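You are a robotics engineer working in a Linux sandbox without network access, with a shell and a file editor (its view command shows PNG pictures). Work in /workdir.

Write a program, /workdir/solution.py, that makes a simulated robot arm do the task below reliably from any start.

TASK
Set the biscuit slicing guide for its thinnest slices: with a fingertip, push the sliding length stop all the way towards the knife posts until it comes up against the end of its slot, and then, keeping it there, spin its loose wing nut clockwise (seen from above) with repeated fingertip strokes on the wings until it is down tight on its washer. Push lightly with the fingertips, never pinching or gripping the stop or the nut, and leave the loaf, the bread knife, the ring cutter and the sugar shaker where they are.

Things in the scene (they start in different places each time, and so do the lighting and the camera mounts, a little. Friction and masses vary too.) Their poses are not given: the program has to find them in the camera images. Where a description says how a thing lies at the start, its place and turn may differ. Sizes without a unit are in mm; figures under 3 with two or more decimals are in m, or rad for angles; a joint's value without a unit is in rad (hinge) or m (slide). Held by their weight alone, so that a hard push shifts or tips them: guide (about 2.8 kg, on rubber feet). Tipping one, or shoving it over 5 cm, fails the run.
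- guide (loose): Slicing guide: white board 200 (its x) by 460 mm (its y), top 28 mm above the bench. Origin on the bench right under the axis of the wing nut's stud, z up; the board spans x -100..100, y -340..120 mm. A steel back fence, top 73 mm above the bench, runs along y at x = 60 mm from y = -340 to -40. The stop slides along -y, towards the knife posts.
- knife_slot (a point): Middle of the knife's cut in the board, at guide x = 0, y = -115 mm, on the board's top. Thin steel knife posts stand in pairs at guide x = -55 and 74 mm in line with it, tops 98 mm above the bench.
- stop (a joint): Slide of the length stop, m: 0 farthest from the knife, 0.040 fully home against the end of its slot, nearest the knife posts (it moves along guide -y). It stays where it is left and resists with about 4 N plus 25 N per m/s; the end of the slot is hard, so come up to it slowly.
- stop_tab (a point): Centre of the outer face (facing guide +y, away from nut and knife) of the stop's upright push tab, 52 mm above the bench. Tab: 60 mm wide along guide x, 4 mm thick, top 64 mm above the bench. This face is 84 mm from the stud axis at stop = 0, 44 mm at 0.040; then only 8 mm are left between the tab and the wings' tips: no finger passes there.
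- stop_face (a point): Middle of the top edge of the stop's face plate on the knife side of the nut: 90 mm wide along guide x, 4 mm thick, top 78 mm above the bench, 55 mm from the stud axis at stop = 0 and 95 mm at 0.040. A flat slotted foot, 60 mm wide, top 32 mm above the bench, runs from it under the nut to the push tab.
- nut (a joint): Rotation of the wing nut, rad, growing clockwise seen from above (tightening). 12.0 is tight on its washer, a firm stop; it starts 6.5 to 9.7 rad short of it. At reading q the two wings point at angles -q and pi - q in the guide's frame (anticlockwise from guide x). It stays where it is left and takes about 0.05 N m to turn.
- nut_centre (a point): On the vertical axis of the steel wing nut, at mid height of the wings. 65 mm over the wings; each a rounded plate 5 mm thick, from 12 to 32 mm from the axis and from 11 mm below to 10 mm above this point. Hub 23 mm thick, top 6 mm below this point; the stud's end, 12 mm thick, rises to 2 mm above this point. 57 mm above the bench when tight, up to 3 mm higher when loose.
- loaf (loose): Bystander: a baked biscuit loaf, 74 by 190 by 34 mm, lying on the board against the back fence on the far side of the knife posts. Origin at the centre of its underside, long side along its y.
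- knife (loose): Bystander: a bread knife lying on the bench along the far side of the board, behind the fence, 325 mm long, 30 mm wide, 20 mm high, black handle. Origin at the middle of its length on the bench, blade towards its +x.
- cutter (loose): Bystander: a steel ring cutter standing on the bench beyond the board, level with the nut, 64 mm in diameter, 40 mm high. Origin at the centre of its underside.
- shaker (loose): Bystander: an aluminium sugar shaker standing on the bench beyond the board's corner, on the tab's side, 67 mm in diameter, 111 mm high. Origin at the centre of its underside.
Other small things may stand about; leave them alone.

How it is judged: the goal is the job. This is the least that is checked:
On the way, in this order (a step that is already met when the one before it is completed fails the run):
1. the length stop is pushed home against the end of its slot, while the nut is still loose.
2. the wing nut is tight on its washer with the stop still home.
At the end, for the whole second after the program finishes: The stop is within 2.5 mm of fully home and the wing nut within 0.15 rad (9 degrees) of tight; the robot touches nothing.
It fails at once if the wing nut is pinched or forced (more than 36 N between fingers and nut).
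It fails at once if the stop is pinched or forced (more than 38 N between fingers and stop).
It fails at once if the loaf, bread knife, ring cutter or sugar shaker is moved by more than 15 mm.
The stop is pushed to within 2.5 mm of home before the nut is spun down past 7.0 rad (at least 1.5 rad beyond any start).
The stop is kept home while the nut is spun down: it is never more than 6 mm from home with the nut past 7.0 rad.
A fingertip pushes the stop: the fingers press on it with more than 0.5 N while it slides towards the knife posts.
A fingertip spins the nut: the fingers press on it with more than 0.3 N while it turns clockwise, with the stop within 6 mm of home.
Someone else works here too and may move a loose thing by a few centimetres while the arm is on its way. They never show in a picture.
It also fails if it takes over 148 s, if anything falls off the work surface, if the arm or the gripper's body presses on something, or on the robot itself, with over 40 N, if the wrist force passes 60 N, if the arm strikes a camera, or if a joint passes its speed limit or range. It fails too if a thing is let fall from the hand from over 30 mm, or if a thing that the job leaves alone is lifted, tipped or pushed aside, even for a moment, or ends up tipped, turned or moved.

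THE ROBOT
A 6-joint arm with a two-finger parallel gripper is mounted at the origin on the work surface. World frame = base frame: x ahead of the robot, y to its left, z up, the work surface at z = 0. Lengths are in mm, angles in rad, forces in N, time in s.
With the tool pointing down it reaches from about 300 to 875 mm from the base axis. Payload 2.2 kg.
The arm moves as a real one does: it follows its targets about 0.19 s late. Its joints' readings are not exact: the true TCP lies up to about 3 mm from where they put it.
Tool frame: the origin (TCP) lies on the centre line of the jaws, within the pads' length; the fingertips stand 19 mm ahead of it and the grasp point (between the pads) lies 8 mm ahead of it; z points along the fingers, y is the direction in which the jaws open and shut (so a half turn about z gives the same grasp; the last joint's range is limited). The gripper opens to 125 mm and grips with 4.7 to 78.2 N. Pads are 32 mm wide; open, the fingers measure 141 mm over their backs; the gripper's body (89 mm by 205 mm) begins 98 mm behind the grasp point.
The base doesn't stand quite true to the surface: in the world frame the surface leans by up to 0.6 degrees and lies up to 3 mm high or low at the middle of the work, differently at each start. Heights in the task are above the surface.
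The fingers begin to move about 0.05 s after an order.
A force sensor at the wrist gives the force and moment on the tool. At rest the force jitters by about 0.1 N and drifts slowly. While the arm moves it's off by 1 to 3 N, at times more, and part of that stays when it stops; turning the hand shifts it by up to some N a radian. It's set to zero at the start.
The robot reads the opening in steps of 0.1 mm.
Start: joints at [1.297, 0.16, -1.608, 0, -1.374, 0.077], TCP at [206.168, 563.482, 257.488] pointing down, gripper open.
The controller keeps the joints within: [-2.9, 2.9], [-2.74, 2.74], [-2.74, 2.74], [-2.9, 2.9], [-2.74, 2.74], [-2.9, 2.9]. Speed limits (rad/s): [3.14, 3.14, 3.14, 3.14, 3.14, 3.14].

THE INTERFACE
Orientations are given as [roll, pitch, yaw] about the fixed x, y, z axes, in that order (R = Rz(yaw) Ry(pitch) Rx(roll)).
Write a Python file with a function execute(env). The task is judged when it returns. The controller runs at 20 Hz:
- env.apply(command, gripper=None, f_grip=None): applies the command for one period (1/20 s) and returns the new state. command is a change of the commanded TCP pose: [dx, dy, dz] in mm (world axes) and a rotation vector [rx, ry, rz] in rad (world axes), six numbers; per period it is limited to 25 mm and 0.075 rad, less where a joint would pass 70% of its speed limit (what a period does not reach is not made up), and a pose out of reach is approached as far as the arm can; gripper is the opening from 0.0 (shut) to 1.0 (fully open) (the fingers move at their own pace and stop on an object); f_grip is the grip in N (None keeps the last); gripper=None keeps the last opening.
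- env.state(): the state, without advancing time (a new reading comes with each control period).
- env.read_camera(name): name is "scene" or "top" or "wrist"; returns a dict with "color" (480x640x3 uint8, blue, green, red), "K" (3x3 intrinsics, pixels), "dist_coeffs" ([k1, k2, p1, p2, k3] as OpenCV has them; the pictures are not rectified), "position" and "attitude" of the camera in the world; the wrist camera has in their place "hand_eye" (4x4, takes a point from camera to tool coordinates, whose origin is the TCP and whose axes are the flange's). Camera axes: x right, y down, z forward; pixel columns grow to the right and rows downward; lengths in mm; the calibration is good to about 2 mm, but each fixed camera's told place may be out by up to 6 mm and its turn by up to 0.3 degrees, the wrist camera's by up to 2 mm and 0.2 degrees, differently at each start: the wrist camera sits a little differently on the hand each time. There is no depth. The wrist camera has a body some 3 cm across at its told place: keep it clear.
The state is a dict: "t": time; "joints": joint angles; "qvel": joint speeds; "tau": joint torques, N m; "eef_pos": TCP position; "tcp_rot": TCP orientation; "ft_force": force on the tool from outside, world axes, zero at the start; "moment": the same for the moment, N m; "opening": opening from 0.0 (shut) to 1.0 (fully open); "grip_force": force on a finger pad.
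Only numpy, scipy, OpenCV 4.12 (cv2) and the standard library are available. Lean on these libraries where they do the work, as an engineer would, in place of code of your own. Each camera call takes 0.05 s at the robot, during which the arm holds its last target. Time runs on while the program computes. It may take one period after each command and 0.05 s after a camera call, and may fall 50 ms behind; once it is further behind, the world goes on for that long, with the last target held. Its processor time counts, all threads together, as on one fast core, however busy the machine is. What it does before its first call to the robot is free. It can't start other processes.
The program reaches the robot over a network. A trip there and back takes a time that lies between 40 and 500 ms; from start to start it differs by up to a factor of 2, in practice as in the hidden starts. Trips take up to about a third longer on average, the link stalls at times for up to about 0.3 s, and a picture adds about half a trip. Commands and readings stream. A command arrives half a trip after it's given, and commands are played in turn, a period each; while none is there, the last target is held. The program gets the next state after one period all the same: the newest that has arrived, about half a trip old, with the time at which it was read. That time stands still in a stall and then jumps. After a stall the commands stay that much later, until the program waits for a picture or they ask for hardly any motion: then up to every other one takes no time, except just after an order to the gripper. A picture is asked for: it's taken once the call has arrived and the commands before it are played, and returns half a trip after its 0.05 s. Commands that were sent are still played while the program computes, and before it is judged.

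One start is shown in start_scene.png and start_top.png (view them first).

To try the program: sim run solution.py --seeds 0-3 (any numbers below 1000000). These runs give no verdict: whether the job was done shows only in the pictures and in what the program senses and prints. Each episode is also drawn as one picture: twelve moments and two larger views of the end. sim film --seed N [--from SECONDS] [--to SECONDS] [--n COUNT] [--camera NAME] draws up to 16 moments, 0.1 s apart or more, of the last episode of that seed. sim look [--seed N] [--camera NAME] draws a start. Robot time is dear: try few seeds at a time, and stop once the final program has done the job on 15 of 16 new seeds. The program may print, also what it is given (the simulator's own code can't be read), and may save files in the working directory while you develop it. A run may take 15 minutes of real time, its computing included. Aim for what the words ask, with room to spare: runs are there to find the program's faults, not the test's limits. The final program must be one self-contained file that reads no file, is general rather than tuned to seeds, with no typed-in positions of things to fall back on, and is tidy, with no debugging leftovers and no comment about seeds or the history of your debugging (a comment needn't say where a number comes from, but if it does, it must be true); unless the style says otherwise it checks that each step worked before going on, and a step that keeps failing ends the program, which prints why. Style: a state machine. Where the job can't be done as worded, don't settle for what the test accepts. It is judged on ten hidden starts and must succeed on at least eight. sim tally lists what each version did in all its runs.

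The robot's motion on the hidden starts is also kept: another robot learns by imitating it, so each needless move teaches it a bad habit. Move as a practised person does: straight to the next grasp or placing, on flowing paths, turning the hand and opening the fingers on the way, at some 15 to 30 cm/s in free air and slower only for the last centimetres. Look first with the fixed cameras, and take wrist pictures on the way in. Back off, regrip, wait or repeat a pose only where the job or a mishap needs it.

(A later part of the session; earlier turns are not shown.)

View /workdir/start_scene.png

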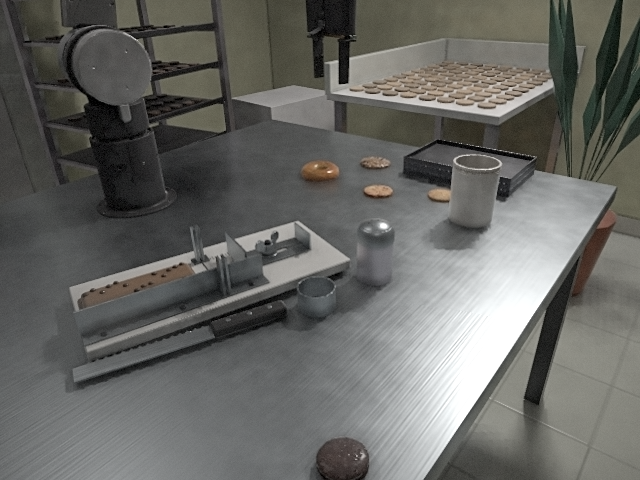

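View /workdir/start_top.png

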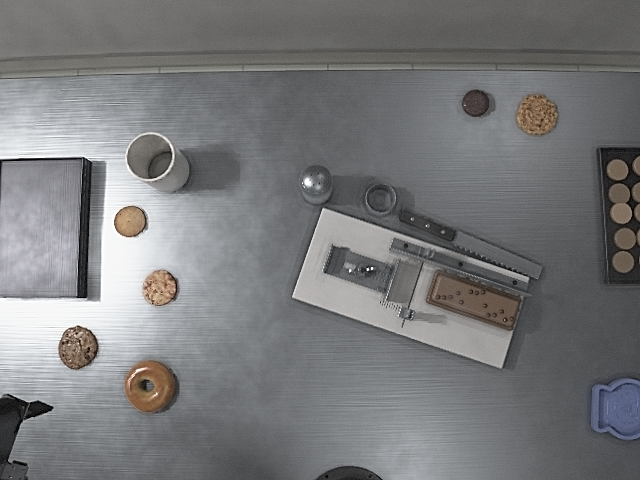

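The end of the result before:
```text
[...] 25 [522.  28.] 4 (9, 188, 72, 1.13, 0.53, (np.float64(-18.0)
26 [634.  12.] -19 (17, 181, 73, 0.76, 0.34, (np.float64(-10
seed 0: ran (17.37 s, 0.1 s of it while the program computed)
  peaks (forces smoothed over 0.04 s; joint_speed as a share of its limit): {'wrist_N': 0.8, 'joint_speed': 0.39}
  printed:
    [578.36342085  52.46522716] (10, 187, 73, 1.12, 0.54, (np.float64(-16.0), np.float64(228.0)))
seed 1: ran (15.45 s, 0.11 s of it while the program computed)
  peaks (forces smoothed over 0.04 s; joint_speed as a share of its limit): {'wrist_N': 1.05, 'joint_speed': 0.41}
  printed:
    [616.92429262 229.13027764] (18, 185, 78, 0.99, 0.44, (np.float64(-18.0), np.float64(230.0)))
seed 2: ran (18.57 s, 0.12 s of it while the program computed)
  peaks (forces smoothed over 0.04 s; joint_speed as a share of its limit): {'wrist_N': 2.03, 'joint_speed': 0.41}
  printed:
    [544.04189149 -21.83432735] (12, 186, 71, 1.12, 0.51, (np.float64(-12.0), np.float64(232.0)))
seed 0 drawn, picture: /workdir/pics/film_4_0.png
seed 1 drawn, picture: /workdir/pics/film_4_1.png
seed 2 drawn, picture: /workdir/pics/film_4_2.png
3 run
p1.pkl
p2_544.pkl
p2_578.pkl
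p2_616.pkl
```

```bash
cd /workdir; python3 -c "
import cv2,numpy as np,pickle,glob
np.set_printoptions(precision=2,suppress=True)
rows=[]
for f in sorted(glob.glob('d/p2_*')):
    G,sh,log=pickle.load(open(f,'rb'))
    rows.append(np.vstack([sh[i]['color'] for i in (2,3,4,6)]))
    for c in sh: print(c['name'],round(c['state']['t'],2),c['state']['eef_pos']-c['cmd'][:3,3],c['state']['ft_force'])
cv2.imwrite('m.png',np.hstack(rows))
"
```

View /workdir/m.png

```text
top 0.61 [0.05 0.02 0.06] [ 0.07 -0.17 -0.1 ]
wrist 4.73 [0.61 0.36 0.4 ] [-0.98 -0.85  0.49]
wrist 5.69 [ 0.91 -0.2   0.2 ] [-1.3  -0.66  0.21]
wrist 8.14 [ 0.93 -0.13  0.24] [-1.42 -0.84  0.15]
wrist 10.38 [ 0.97 -0.05  0.31] [-1.45 -0.86 -0.07]
wrist 12.6 [ 0.95 -0.11  0.15] [-1.29 -1.02 -0.19]
wrist 16.04 [ 0.9  -0.21  0.19] [-2.73  0.75  0.17]
top 16.98 [ 0.92 -0.18  0.2 ] [-2.55  0.72  0.14]
top 0.51 [0.04 0.03 0.04] [-0.05 -0.14 -0.2 ]
wrist 4.39 [0.74 0.6  0.42] [ 4.17 -6.8  -0.36]
wrist 5.23 [ 0.96 -0.23  0.2 ] [ 4.25 -6.93 -0.11]
wrist 7.46 [ 1.01 -0.2   0.33] [ 4.3  -6.81 -0.02]
wrist 9.73 [ 0.96 -0.09  0.2 ] [ 4.41 -6.88 -0.09]
wrist 11.86 [ 0.97 -0.12  0.11] [ 4.51 -6.65  0.08]
wrist 14.97 [ 0.82 -0.33  0.12] [ -2.47 -10.8   -0.17]
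top 15.87 [ 0.93 -0.19  0.26] [ -2.54 -10.89  -0.12]
top 0.36 [ 0.02 -0.03 -0.04] [0.25 0.18 0.03]
wrist 4.12 [1.85 5.48 9.25] [-2.17 -0.67 -0.41]
wrist 4.71 [2.38 5.   9.1 ] [-2.38 -1.03 -0.69]
wrist 6.6 [2.51 5.04 9.32] [-2.22 -0.63 -0.61]
wrist 8.49 [2.31 5.12 9.12] [-2.12 -0.65 -0.49]
wrist 10.49 [2.34 5.2  9.  ] [-1.98 -0.86 -0.46]
wrist 13.41 [2.34 4.69 9.01] [-5.92  2.8  -0.51]
top 14.01 [2.41 4.96 9.09] [-5.78  3.06 -0.44]
```

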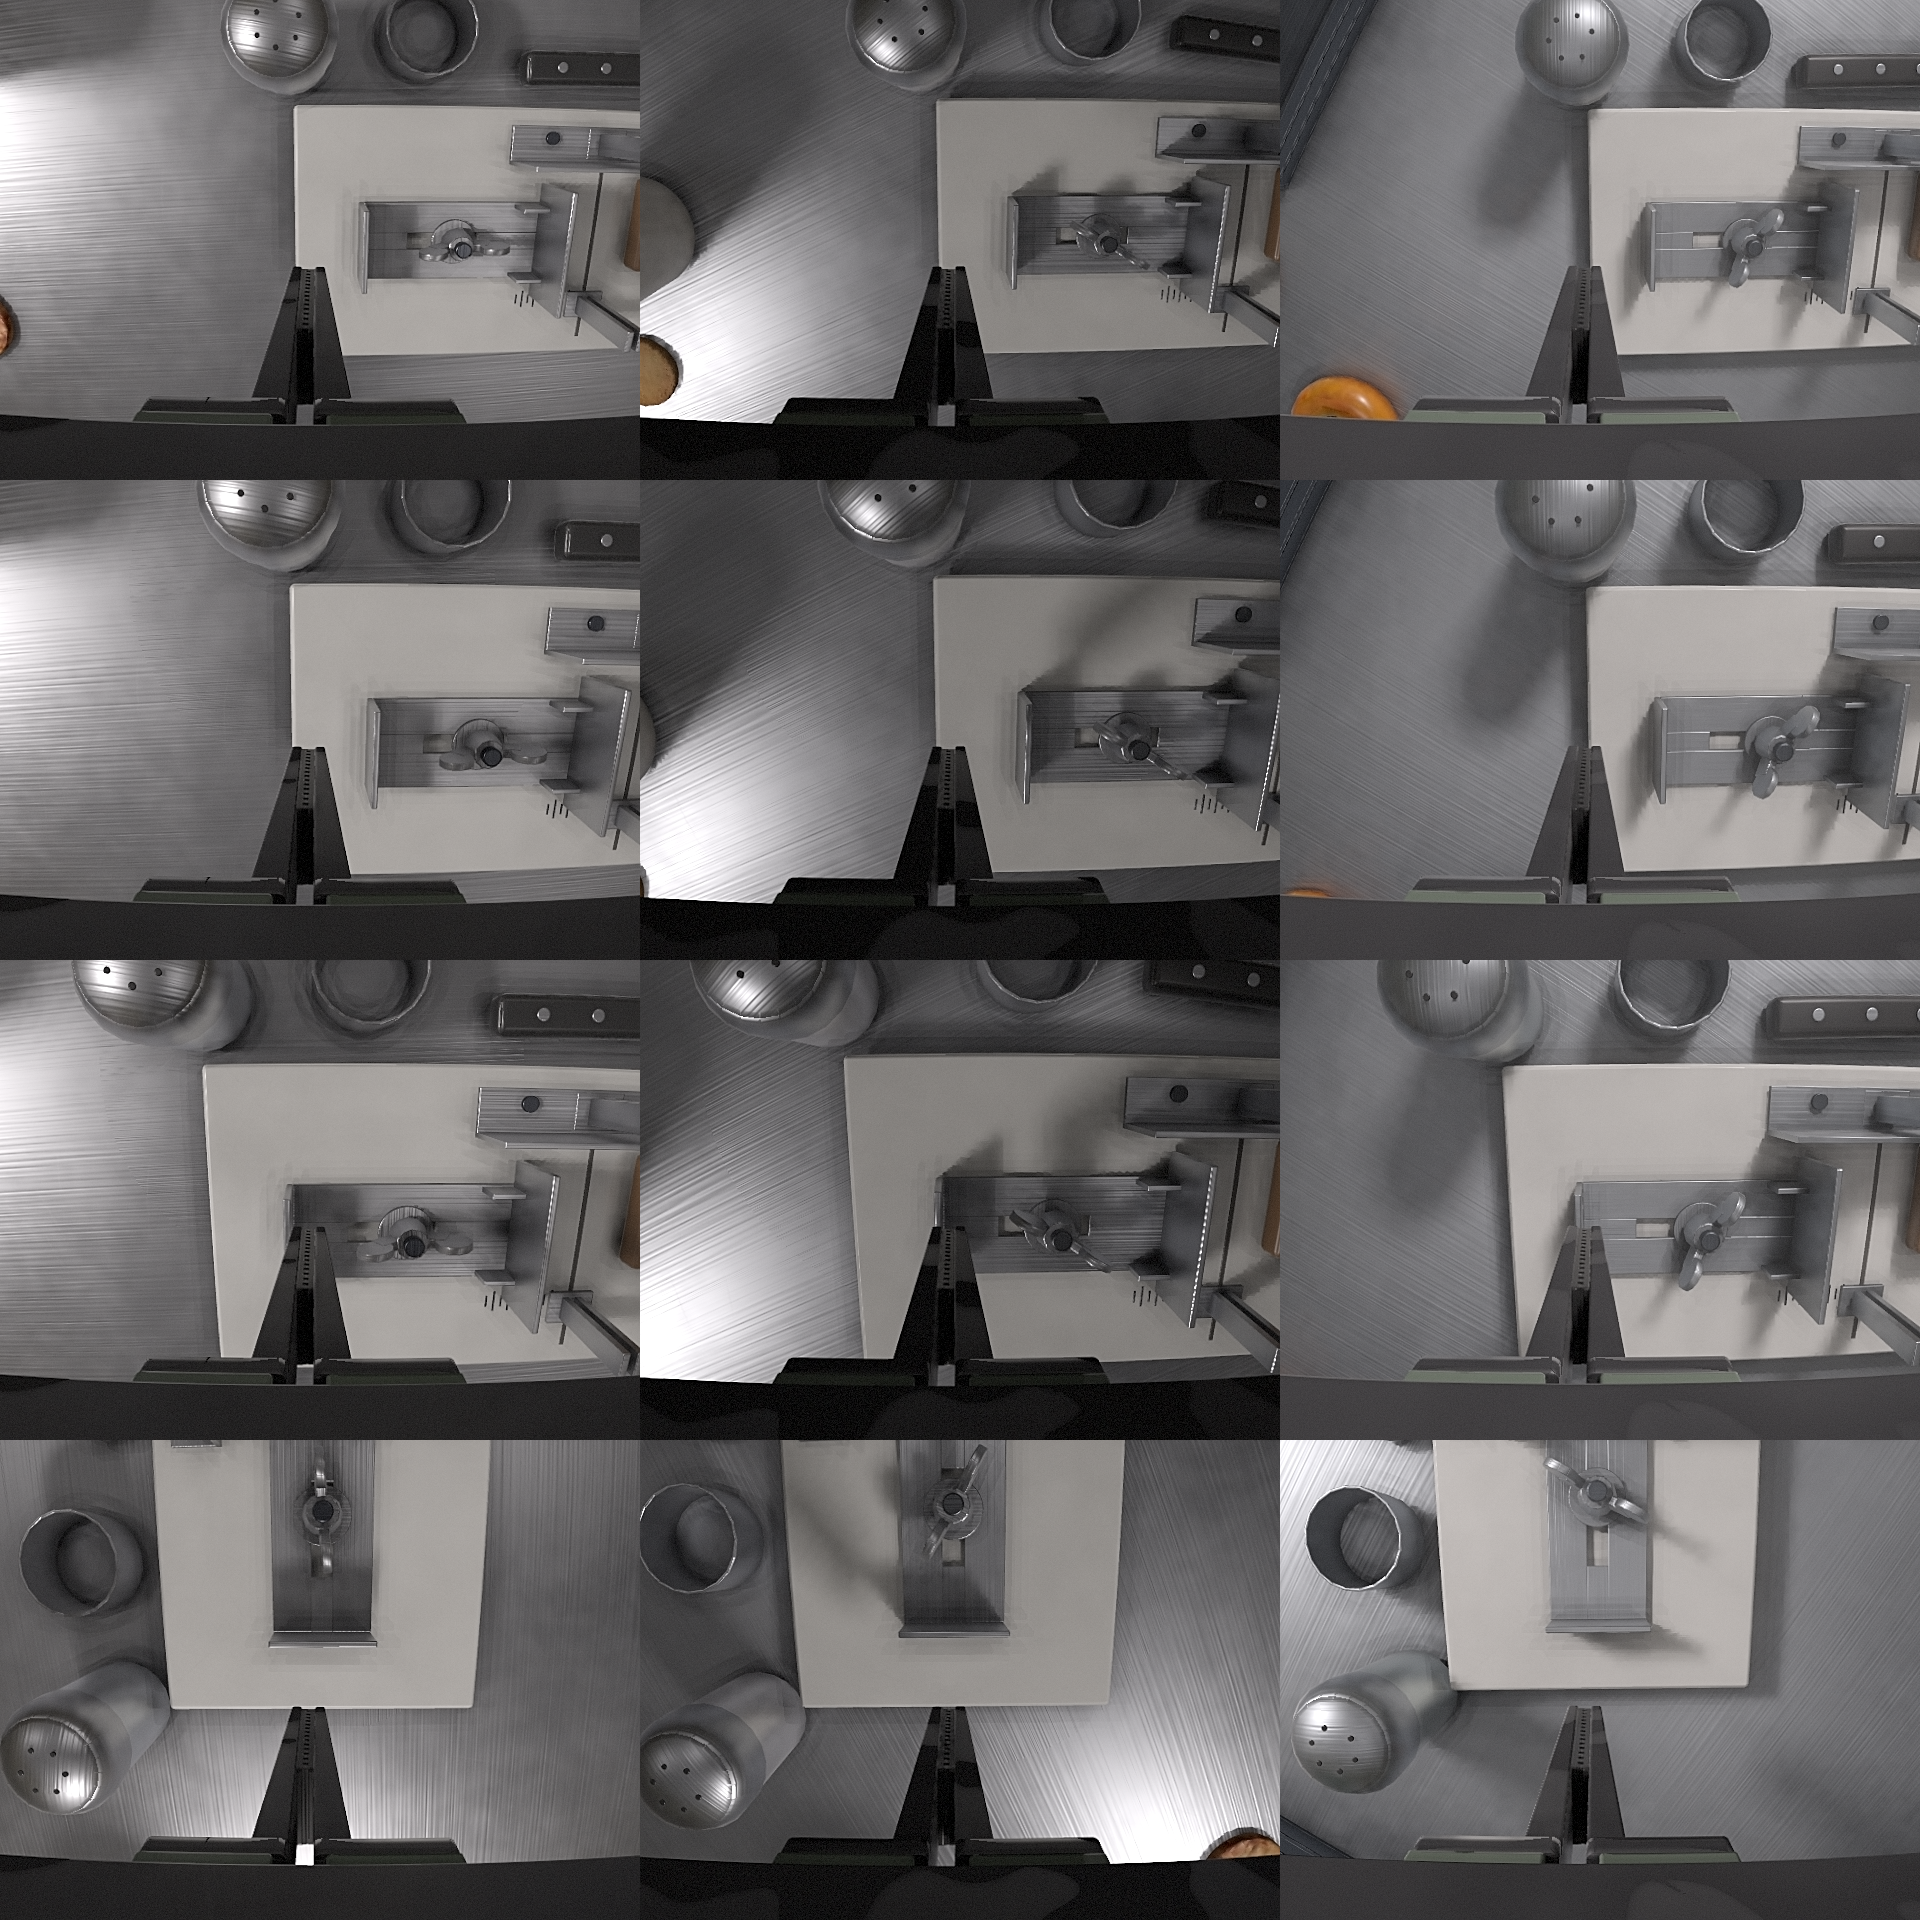

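```bash
cd /workdir; python3 -c "
import cv2,numpy as np,pickle,glob
np.set_printoptions(precision=2,suppress=True,linewidth=200)
G,sh,log=pickle.load(open('d/p2_616.pkl','rb'))
for s,c in log[:92]: print(round(s['t'],2),c[:3,3],s['eef_pos'],s['tcp_rot'],s['joints'],s['ft_force'])
for c in sh: print(c['state']['tcp_rot'])
up=lambda im:cv2.resize(im,None,fx=4,fy=4,interpolation=cv2.INTER_CUBIC)
T=[]
for f in sorted(glob.glob('d/p2_*')):
    G,sh,log=pickle.load(open(f,'rb'))
    T.append(np.hstack([up(sh[3]['color'][210:340,410:570]),up(sh[4]['color'][220:350,340:500]),up(sh[4]['color'][230:360,230:390])]))
cv2.imwrite('m.png',np.vstack(T))
"
```

View /workdir/m.png

```text
0.52 [204.04 558.33 248.33] [203.74 558.4  248.2 ] [-3.14  0.02  1.22] [ 1.3   0.17 -1.62  0.   -1.37  0.08] [-0.3   0.36 -0.07]
0.56 [204.91 557.75 248.17] [203.77 558.45 248.3 ] [-3.14  0.02  1.22] [ 1.3   0.17 -1.62  0.   -1.37  0.08] [0.04 0.19 0.1 ]
0.61 [206.33 556.78 247.89] [203.73 558.35 248.14] [-3.14  0.02  1.22] [ 1.3   0.17 -1.62  0.   -1.37  0.08] [ 0.07  0.11 -0.73]
0.66 [208.28 555.46 247.51] [203.71 558.28 248.03] [-3.14  0.02  1.22] [ 1.3   0.17 -1.62  0.   -1.37  0.08] [ 0.25 -0.14 -0.7 ]
0.68 [210.76 553.79 247.03] [203.73 558.32 248.09] [-3.14  0.02  1.22] [ 1.3   0.17 -1.62  0.   -1.37  0.08] [ 0.29  0.17 -0.69]
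0.73 [213.72 551.78 246.45] [203.75 558.42 248.24] [-3.14  0.02  1.22] [ 1.3   0.17 -1.62  0.   -1.37  0.08] [-0.03  0.07 -0.5 ]
0.78 [217.16 549.45 245.78] [203.73 558.39 248.19] [-3.14  0.02  1.22] [ 1.3   0.17 -1.62  0.   -1.37  0.08] [-0.02 -0.   -0.51]
0.87 [221.06 546.82 245.02] [203.73 558.32 248.08] [-3.14  0.02  1.22] [ 1.3   0.17 -1.62  0.   -1.37  0.08] [ 0.02 -0.05 -0.55]
0.92 [225.39 543.88 244.18] [203.74 558.39 248.2 ] [-3.14  0.02  1.22] [ 1.3   0.17 -1.62  0.   -1.37  0.08] [-0.04  0.04 -0.35]
0.94 [230.14 540.67 243.25] [203.75 558.42 248.24] [-3.14  0.02  1.22] [ 1.3   0.17 -1.62  0.   -1.37  0.08] [-0.02  0.39 -0.39]
0.94 [235.28 537.19 242.25] [203.75 558.42 248.24] [-3.14  0.02  1.22] [ 1.3   0.17 -1.62  0.   -1.37  0.08] [-0.02  0.39 -0.39]
0.99 [240.8  533.45 241.17] [203.78 558.28 248.36] [-3.14  0.02  1.22] [ 1.3   0.17 -1.62  0.   -1.37  0.08] [-0.3  -0.11 -1.02]
1.04 [246.68 529.48 240.03] [204.31 558.53 249.26] [-3.14  0.02  1.22] [ 1.3   0.17 -1.62  0.   -1.37  0.08] [-0.43 -0.52 -0.2 ]
1.12 [252.89 525.27 238.82] [206.08 559.41 252.19] [-3.14  0.01  1.22] [ 1.29  0.16 -1.62  0.   -1.37  0.08] [-0.51  0.14 -0.37]
1.18 [259.42 520.85 237.55] [207.82 559.46 253.5 ] [-3.14  0.01  1.21] [ 1.29  0.16 -1.61  0.   -1.37  0.08] [-1.03  0.29 -0.95]
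1.22 [266.24 516.23 236.22] [209.62 559.04 254.22] [-3.14  0.    1.21] [ 1.29  0.16 -1.62  0.   -1.37  0.08] [-0.48  0.01 -0.56]
1.27 [273.35 511.43 234.84] [212.36 558.55 255.16] [-3.14  0.    1.21] [ 1.28  0.16 -1.62  0.   -1.37  0.08] [-0.12  0.68  0.06]
1.32 [280.71 506.45 233.4 ] [215.63 557.52 255.88] [-3.14 -0.    1.2 ] [ 1.28  0.15 -1.62  0.   -1.37  0.08] [-0.22  0.29  1.31]
1.42 [288.3  501.3  231.92] [222.83 552.68 254.73] [-3.14 -0.    1.19] [ 1.26  0.15 -1.62 -0.   -1.37  0.08] [ 0.44 -0.   -0.53]
1.47 [296.12 496.01 230.4 ] [226.98 549.59 253.64] [ 3.14 -0.    1.18] [ 1.26  0.15 -1.63 -0.   -1.36  0.07] [ 0.07  0.9  -1.43]
1.48 [304.13 490.59 228.84] [228.48 548.54 253.3 ] [ 3.14 -0.    1.18] [ 1.25  0.15 -1.63 -0.   -1.36  0.07] [0.18 0.45 0.14]
1.48 [312.32 485.05 227.25] [228.48 548.54 253.3 ] [ 3.14 -0.    1.18] [ 1.25  0.15 -1.63 -0.   -1.36  0.07] [0.18 0.45 0.14]
1.51 [320.67 479.4  225.62] [230.82 546.92 252.8 ] [ 3.14 -0.    1.18] [ 1.25  0.15 -1.63 -0.   -1.36  0.07] [-0.55  0.24 -0.19]
1.56 [329.16 473.65 223.97] [235.8  543.57 251.83] [ 3.14 -0.    1.17] [ 1.24  0.14 -1.64 -0.   -1.36  0.07] [-0.82  0.25 -0.25]
1.61 [337.77 467.83 222.29] [241.16 539.99 250.82] [ 3.14 -0.    1.16] [ 1.23  0.14 -1.64 -0.   -1.36  0.07] [-1.38  2.23 -1.7 ]
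1.75 [346.48 461.93 220.59] [258.16 528.55 247.55] [ 3.14 -0.    1.13] [ 1.2   0.13 -1.66 -0.   -1.35  0.07] [-1.03  0.38 -1.1 ]
1.79 [355.26 455.99 218.88] [263.63 524.86 246.48] [ 3.14 -0.    1.12] [ 1.18  0.13 -1.66 -0.   -1.35  0.07] [-2.01  1.03  0.3 ]
1.84 [364.11 450.   217.16] [270.48 520.25 245.14] [ 3.14 -0.    1.1 ] [ 1.17  0.13 -1.66 -0.   -1.34  0.07] [-0.32  0.41  2.  ]
1.92 [372.99 443.99 215.43] [281.24 513.   243.04] [ 3.14 -0.    1.08] [ 1.15  0.13 -1.67 -0.   -1.34  0.07] [-0.32 -0.04  0.78]
1.97 [381.9  437.96 213.7 ] [288.71 507.96 241.58] [ 3.14 -0.    1.07] [ 1.13  0.13 -1.67 -0.   -1.34  0.06] [-0.8   1.31  0.14]
2.02 [390.8  431.94 211.96] [296.41 502.76 240.08] [ 3.14 -0.    1.06] [ 1.12  0.13 -1.68 -0.   -1.33  0.06] [-1.08 -0.29 -1.01]
2.02 [399.68 425.92 210.23] [297.71 501.88 239.83] [ 3.14 -0.    1.05] [ 1.12  0.13 -1.68 -0.   -1.33  0.06] [-1.1  -0.36 -1.01]
2.04 [408.53 419.94 208.51] [300.34 500.1  239.32] [ 3.14 -0.    1.05] [ 1.11  0.13 -1.68 -0.   -1.33  0.06] [-1.37  0.12 -0.  ]
2.09 [417.31 413.99 206.8 ] [308.33 494.69 237.77] [ 3.14 -0.    1.03] [ 1.09  0.12 -1.68 -0.   -1.33  0.06] [ 0.17 -0.12 -0.91]
2.14 [426.02 408.1  205.1 ] [316.51 489.16 236.18] [ 3.14 -0.01  1.02] [ 1.08  0.12 -1.69 -0.   -1.32  0.06] [-0.53  1.98 -0.96]
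2.27 [434.63 402.27 203.43] [337.6  474.93 232.8 ] [ 3.14 -0.01  0.98] [ 1.03  0.13 -1.69 -0.   -1.32  0.05] [ 0.47 -0.57  0.62]
2.32 [443.12 396.53 201.77] [346.37 469.3  231.54] [ 3.14 -0.01  0.97] [ 1.02  0.13 -1.69 -0.   -1.31  0.05] [0.71 0.12 0.64]
2.37 [451.47 390.88 200.15] [355.1 463.4 229.9] [ 3.14 -0.01  0.95] [ 1.    0.13 -1.7  -0.   -1.31  0.05] [-0.02  0.18  0.42]
2.42 [459.66 385.33 198.55] [363.84 457.37 228.13] [ 3.14 -0.01  0.93] [ 0.98  0.13 -1.7  -0.   -1.31  0.05] [-0.85 -1.93  0.54]
2.43 [467.67 379.91 196.99] [366.77 455.37 227.54] [ 3.14 -0.01  0.93] [ 0.97  0.13 -1.7  -0.   -1.3   0.04] [-1.83 -2.21 -0.5 ]
2.48 [475.49 374.62 195.47] [375.6  449.35 225.77] [ 3.14 -0.01  0.91] [ 0.95  0.13 -1.7  -0.   -1.3   0.04] [ 0.08 -0.32 -1.12]
2.53 [483.08 369.48 193.99] [384.38 443.16 223.84] [ 3.14 -0.01  0.9 ] [ 0.94  0.14 -1.7  -0.   -1.3   0.04] [-1.55  1.03  0.35]
2.62 [490.44 364.5  192.56] [398.39 432.21 219.78] [ 3.14 -0.01  0.87] [ 0.91  0.15 -1.7  -0.   -1.29  0.04] [-0.28 -0.36  1.5 ]
2.67 [497.55 359.69 191.17] [406.93 425.91 217.58] [ 3.14 -0.01  0.85] [ 0.89  0.15 -1.69 -0.   -1.29  0.03] [-1.19 -0.41  1.24]
2.7 [504.37 355.07 189.84] [412.78 421.93 216.42] [ 3.14 -0.01  0.84] [ 0.88  0.15 -1.69 -0.   -1.29  0.03] [-1.12 -2.19  0.66]
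2.75 [510.9  350.65 188.57] [421.58 416.12 214.85] [ 3.14 -0.01  0.83] [ 0.86  0.16 -1.69 -0.   -1.28  0.03] [-1.42 -1.16  1.59]
2.8 [517.11 346.45 187.36] [430.24 410.32 213.22] [ 3.14 -0.01  0.81] [ 0.84  0.16 -1.69 -0.   -1.28  0.03] [-1.69 -1.26  1.37]
2.87 [522.99 342.47 186.22] [441.55 402.58 210.96] [ 3.14 -0.01  0.79] [ 0.82  0.17 -1.68 -0.   -1.28  0.03] [-1.04  0.43 -0.74]
2.92 [528.51 338.73 185.14] [449.88 396.88 209.28] [ 3.14 -0.01  0.78] [ 0.8   0.18 -1.68 -0.   -1.28  0.03] [-2.35 -1.57 -0.63]
2.97 [533.65 335.25 184.14] [458.08 391.27 207.65] [ 3.14 -0.01  0.76] [ 0.78  0.19 -1.67 -0.   -1.27  0.03] [-2.76 -0.8  -0.34]
2.98 [538.4  332.04 183.22] [459.45 390.35 207.38] [ 3.14 -0.01  0.76] [ 0.78  0.19 -1.67 -0.   -1.27  0.02] [-3.12 -0.78 -0.98]
3.02 [542.73 329.11 182.37] [467.44 384.88 205.77] [ 3.14 -0.01  0.74] [ 0.77  0.2  -1.67 -0.   -1.27  0.02] [-1.28 -1.89 -0.62]
3.08 [546.63 326.47 181.61] [475.26 379.55 204.22] [ 3.14 -0.01  0.73] [ 0.75  0.2  -1.66 -0.   -1.27  0.02] [-1.77 -1.53 -1.39]
3.14 [550.07 324.14 180.94] [485.36 372.71 202.23] [ 3.14 -0.01  0.71] [ 0.73  0.21 -1.65 -0.   -1.27  0.02] [-1.88 -1.12 -0.11]
3.19 [553.04 322.13 180.37] [492.83 367.98 200.92] [ 3.14 -0.01  0.7 ] [ 0.72  0.22 -1.65 -0.   -1.26  0.02] [-0.75 -1.2  -1.98]
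3.23 [555.51 320.46 179.88] [498.87 364.24 199.91] [ 3.14 -0.01  0.69] [ 0.71  0.23 -1.64 -0.   -1.26  0.02] [-0.91 -0.38 -1.98]
3.25 [557.46 319.14 179.5 ] [501.23 362.76 199.52] [ 3.14 -0.01  0.68] [ 0.7   0.23 -1.64 -0.   -1.26  0.02] [-1.04  0.29 -1.77]
3.3 [558.88 318.18 179.23] [508.07 358.44 198.31] [ 3.14 -0.01  0.67] [ 0.69  0.24 -1.63 -0.   -1.26  0.02] [-1.76 -0.23 -1.15]
3.35 [559.75 317.59 179.06] [514.55 354.25 197.11] [ 3.14 -0.01  0.66] [ 0.68  0.24 -1.63 -0.   -1.26  0.02] [-3.09 -1.99 -1.06]
3.47 [560.05 317.39 179.  ] [528.27 345.21 194.49] [ 3.14 -0.01  0.64] [ 0.65  0.26 -1.61 -0.   -1.26  0.02] [-1.86 -0.78 -0.26]
3.51 [560.05 317.39 179.  ] [532.7  342.26 193.64] [ 3.14 -0.01  0.63] [ 0.65  0.27 -1.61 -0.   -1.26  0.02] [-3.15 -0.88 -0.11]
3.56 [560.05 317.39 179.  ] [537.64 338.94 192.71] [ 3.14 -0.01  0.62] [ 0.64  0.27 -1.6  -0.   -1.25  0.02] [-2.6  -1.23 -1.23]
4.76 [560.05 317.39 178.6 ] [562.44 322.38 188.1 ] [ 3.14 -0.02  0.57] [ 0.59  0.3  -1.57 -0.   -1.25  0.02] [-2.28 -0.84 -0.67]
4.81 [560.05 317.39 177.46] [562.45 322.36 188.1 ] [ 3.14 -0.02  0.57] [ 0.59  0.3  -1.57 -0.   -1.25  0.02] [-2.47 -0.74 -0.67]
4.87 [560.05 317.39 175.66] [562.45 322.36 188.09] [ 3.14 -0.02  0.57] [ 0.59  0.3  -1.57 -0.   -1.25  0.02] [-2.27 -0.8  -0.69]
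4.92 [560.05 317.39 173.28] [562.45 322.36 188.09] [ 3.14 -0.02  0.57] [ 0.59  0.3  -1.57 -0.   -1.25  0.02] [-2.3  -0.73 -0.75]
4.97 [560.05 317.39 170.41] [562.46 322.35 188.1 ] [ 3.14 -0.02  0.57] [ 0.59  0.3  -1.57 -0.   -1.25  0.02] [-2.53 -0.78 -0.75]
4.99 [560.05 317.39 167.12] [562.45 322.35 188.09] [ 3.14 -0.02  0.57] [ 0.59  0.3  -1.57 -0.   -1.25  0.02] [-2.54 -0.88 -0.62]
5.04 [560.05 317.39 163.5 ] [562.45 322.36 188.09] [ 3.14 -0.02  0.57] [ 0.59  0.3  -1.57 -0.   -1.25  0.02] [-2.5  -0.7  -0.47]
5.09 [560.05 317.39 159.64] [562.46 322.36 188.09] [ 3.14 -0.02  0.57] [ 0.59  0.3  -1.57 -0.   -1.25  0.02] [-2.55 -0.81 -0.52]
5.17 [560.05 317.39 155.61] [562.56 322.44 188.05] [ 3.14 -0.02  0.57] [ 0.59  0.3  -1.57 -0.   -1.25  0.02] [-2.54 -0.77 -0.47]
5.22 [560.05 317.39 151.5 ] [562.77 322.57 187.91] [ 3.14 -0.02  0.57] [ 0.59  0.3  -1.57 -0.   -1.25  0.02] [-2.46 -0.56 -0.36]
5.27 [560.05 317.39 147.39] [563.2  322.86 187.57] [ 3.14 -0.02  0.57] [ 0.59  0.31 -1.57 -0.   -1.25  0.02] [-2.31 -0.59 -0.65]
5.32 [560.05 317.39 143.36] [563.82 323.26 186.88] [ 3.14 -0.02  0.57] [ 0.59  0.31 -1.57 -0.   -1.25  0.02] [-2.45 -0.73  0.58]
5.37 [560.05 317.39 139.5 ] [564.09 323.42 185.33] [ 3.14 -0.02  0.57] [ 0.59  0.31 -1.57 -0.   -1.24  0.02] [-2.2  -0.96  0.39]
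5.42 [560.05 317.39 135.88] [563.83 323.28 182.65] [ 3.14 -0.02  0.57] [ 0.59  0.31 -1.57 -0.   -1.24  0.02] [-2.14 -1.1  -0.68]
5.47 [560.05 317.39 132.59] [563.36 322.98 179.21] [ 3.14 -0.02  0.57] [ 0.59  0.31 -1.58 -0.   -1.23  0.02] [-2.48 -0.89 -0.18]
5.52 [560.05 317.39 129.72] [562.99 322.7  175.49] [ 3.14 -0.02  0.57] [ 0.59  0.31 -1.58 -0.   -1.23  0.02] [-2.37 -0.78  0.55]
5.57 [560.05 317.39 127.34] [562.77 322.57 171.66] [ 3.14 -0.02  0.57] [ 0.59  0.32 -1.59 -0.   -1.22  0.02] [-0.53 -0.36  0.33]
5.62 [560.05 317.39 125.54] [562.65 322.51 167.75] [ 3.14 -0.02  0.57] [ 0.59  0.32 -1.59 -0.   -1.22  0.02] [-2.59 -0.11 -0.49]
5.67 [560.05 317.39 124.4 ] [562.58 322.44 163.76] [ 3.14 -0.02  0.57] [ 0.59  0.32 -1.59 -0.   -1.21  0.02] [-1.95 -1.37 -0.63]
5.7 [560.05 317.39 124.  ] [562.54 322.42 161.08] [ 3.14 -0.02  0.57] [ 0.59  0.33 -1.6  -0.   -1.2   0.02] [-2.65 -1.17 -1.02]
5.75 [560.05 317.39 124.  ] [562.48 322.38 157.06] [ 3.14 -0.02  0.57] [ 0.59  0.33 -1.6  -0.   -1.2   0.02] [-2.03  0.62 -0.85]
5.81 [560.05 317.39 124.  ] [562.39 322.33 152.49] [ 3.14 -0.02  0.57] [ 0.59  0.33 -1.6  -0.   -1.19  0.02] [-2.61 -1.05 -0.94]
5.86 [560.05 317.39 124.  ] [562.25 322.22 148.9 ] [ 3.14 -0.02  0.57] [ 0.59  0.34 -1.61 -0.   -1.18  0.02] [-2.14 -1.17 -0.55]
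5.91 [560.05 317.39 124.  ] [562.27 322.24 145.76] [ 3.14 -0.02  0.57] [ 0.59  0.34 -1.61 -0.   -1.18  0.02] [-2.94 -0.07 -1.06]
5.93 [560.05 317.39 124.  ] [562.35 322.3  144.32] [ 3.14 -0.02  0.57] [ 0.59  0.34 -1.61 -0.   -1.18  0.02] [-2.19 -0.72 -0.66]
5.97 [560.05 317.39 124.  ] [562.42 322.35 141.99] [ 3.14 -0.02  0.57] [ 0.59  0.34 -1.61 -0.   -1.17  0.02] [-3.28 -1.05 -0.75]
6.03 [560.05 317.39 124.  ] [562.43 322.33 139.41] [ 3.14 -0.02  0.57] [ 0.59  0.35 -1.61 -0.   -1.17  0.02] [-2.   -0.98 -0.6 ]
6.11 [560.05 317.39 124.  ] [562.25 322.22 135.99] [ 3.14 -0.02  0.57] [ 0.59  0.35 -1.62 -0.   -1.16  0.02] [-2.35 -0.15 -0.89]
6.62 [560.24 317.09 123.89] [562.54 322.4  133.27] [ 3.14 -0.02  0.57] [ 0.59  0.35 -1.62 -0.   -1.16  0.02] [-2.19 -0.53 -0.38]
6.67 [560.8  316.21 123.58] [562.52 322.41 133.24] [ 3.14 -0.02  0.57] [ 0.59  0.35 -1.62 -0.   -1.16  0.02] [-2.27 -0.85 -0.5 ]
[-3.14  0.02  1.22]
[ 3.14 -0.02  0.57]
[ 3.14 -0.02  0.57]
[ 3.14 -0.02  0.57]
[ 3.14 -0.02  0.57]
[ 3.14 -0.02  0.57]
[ 3.14 -0.02 -1.  ]
[ 3.14 -0.02 -1.  ]
```

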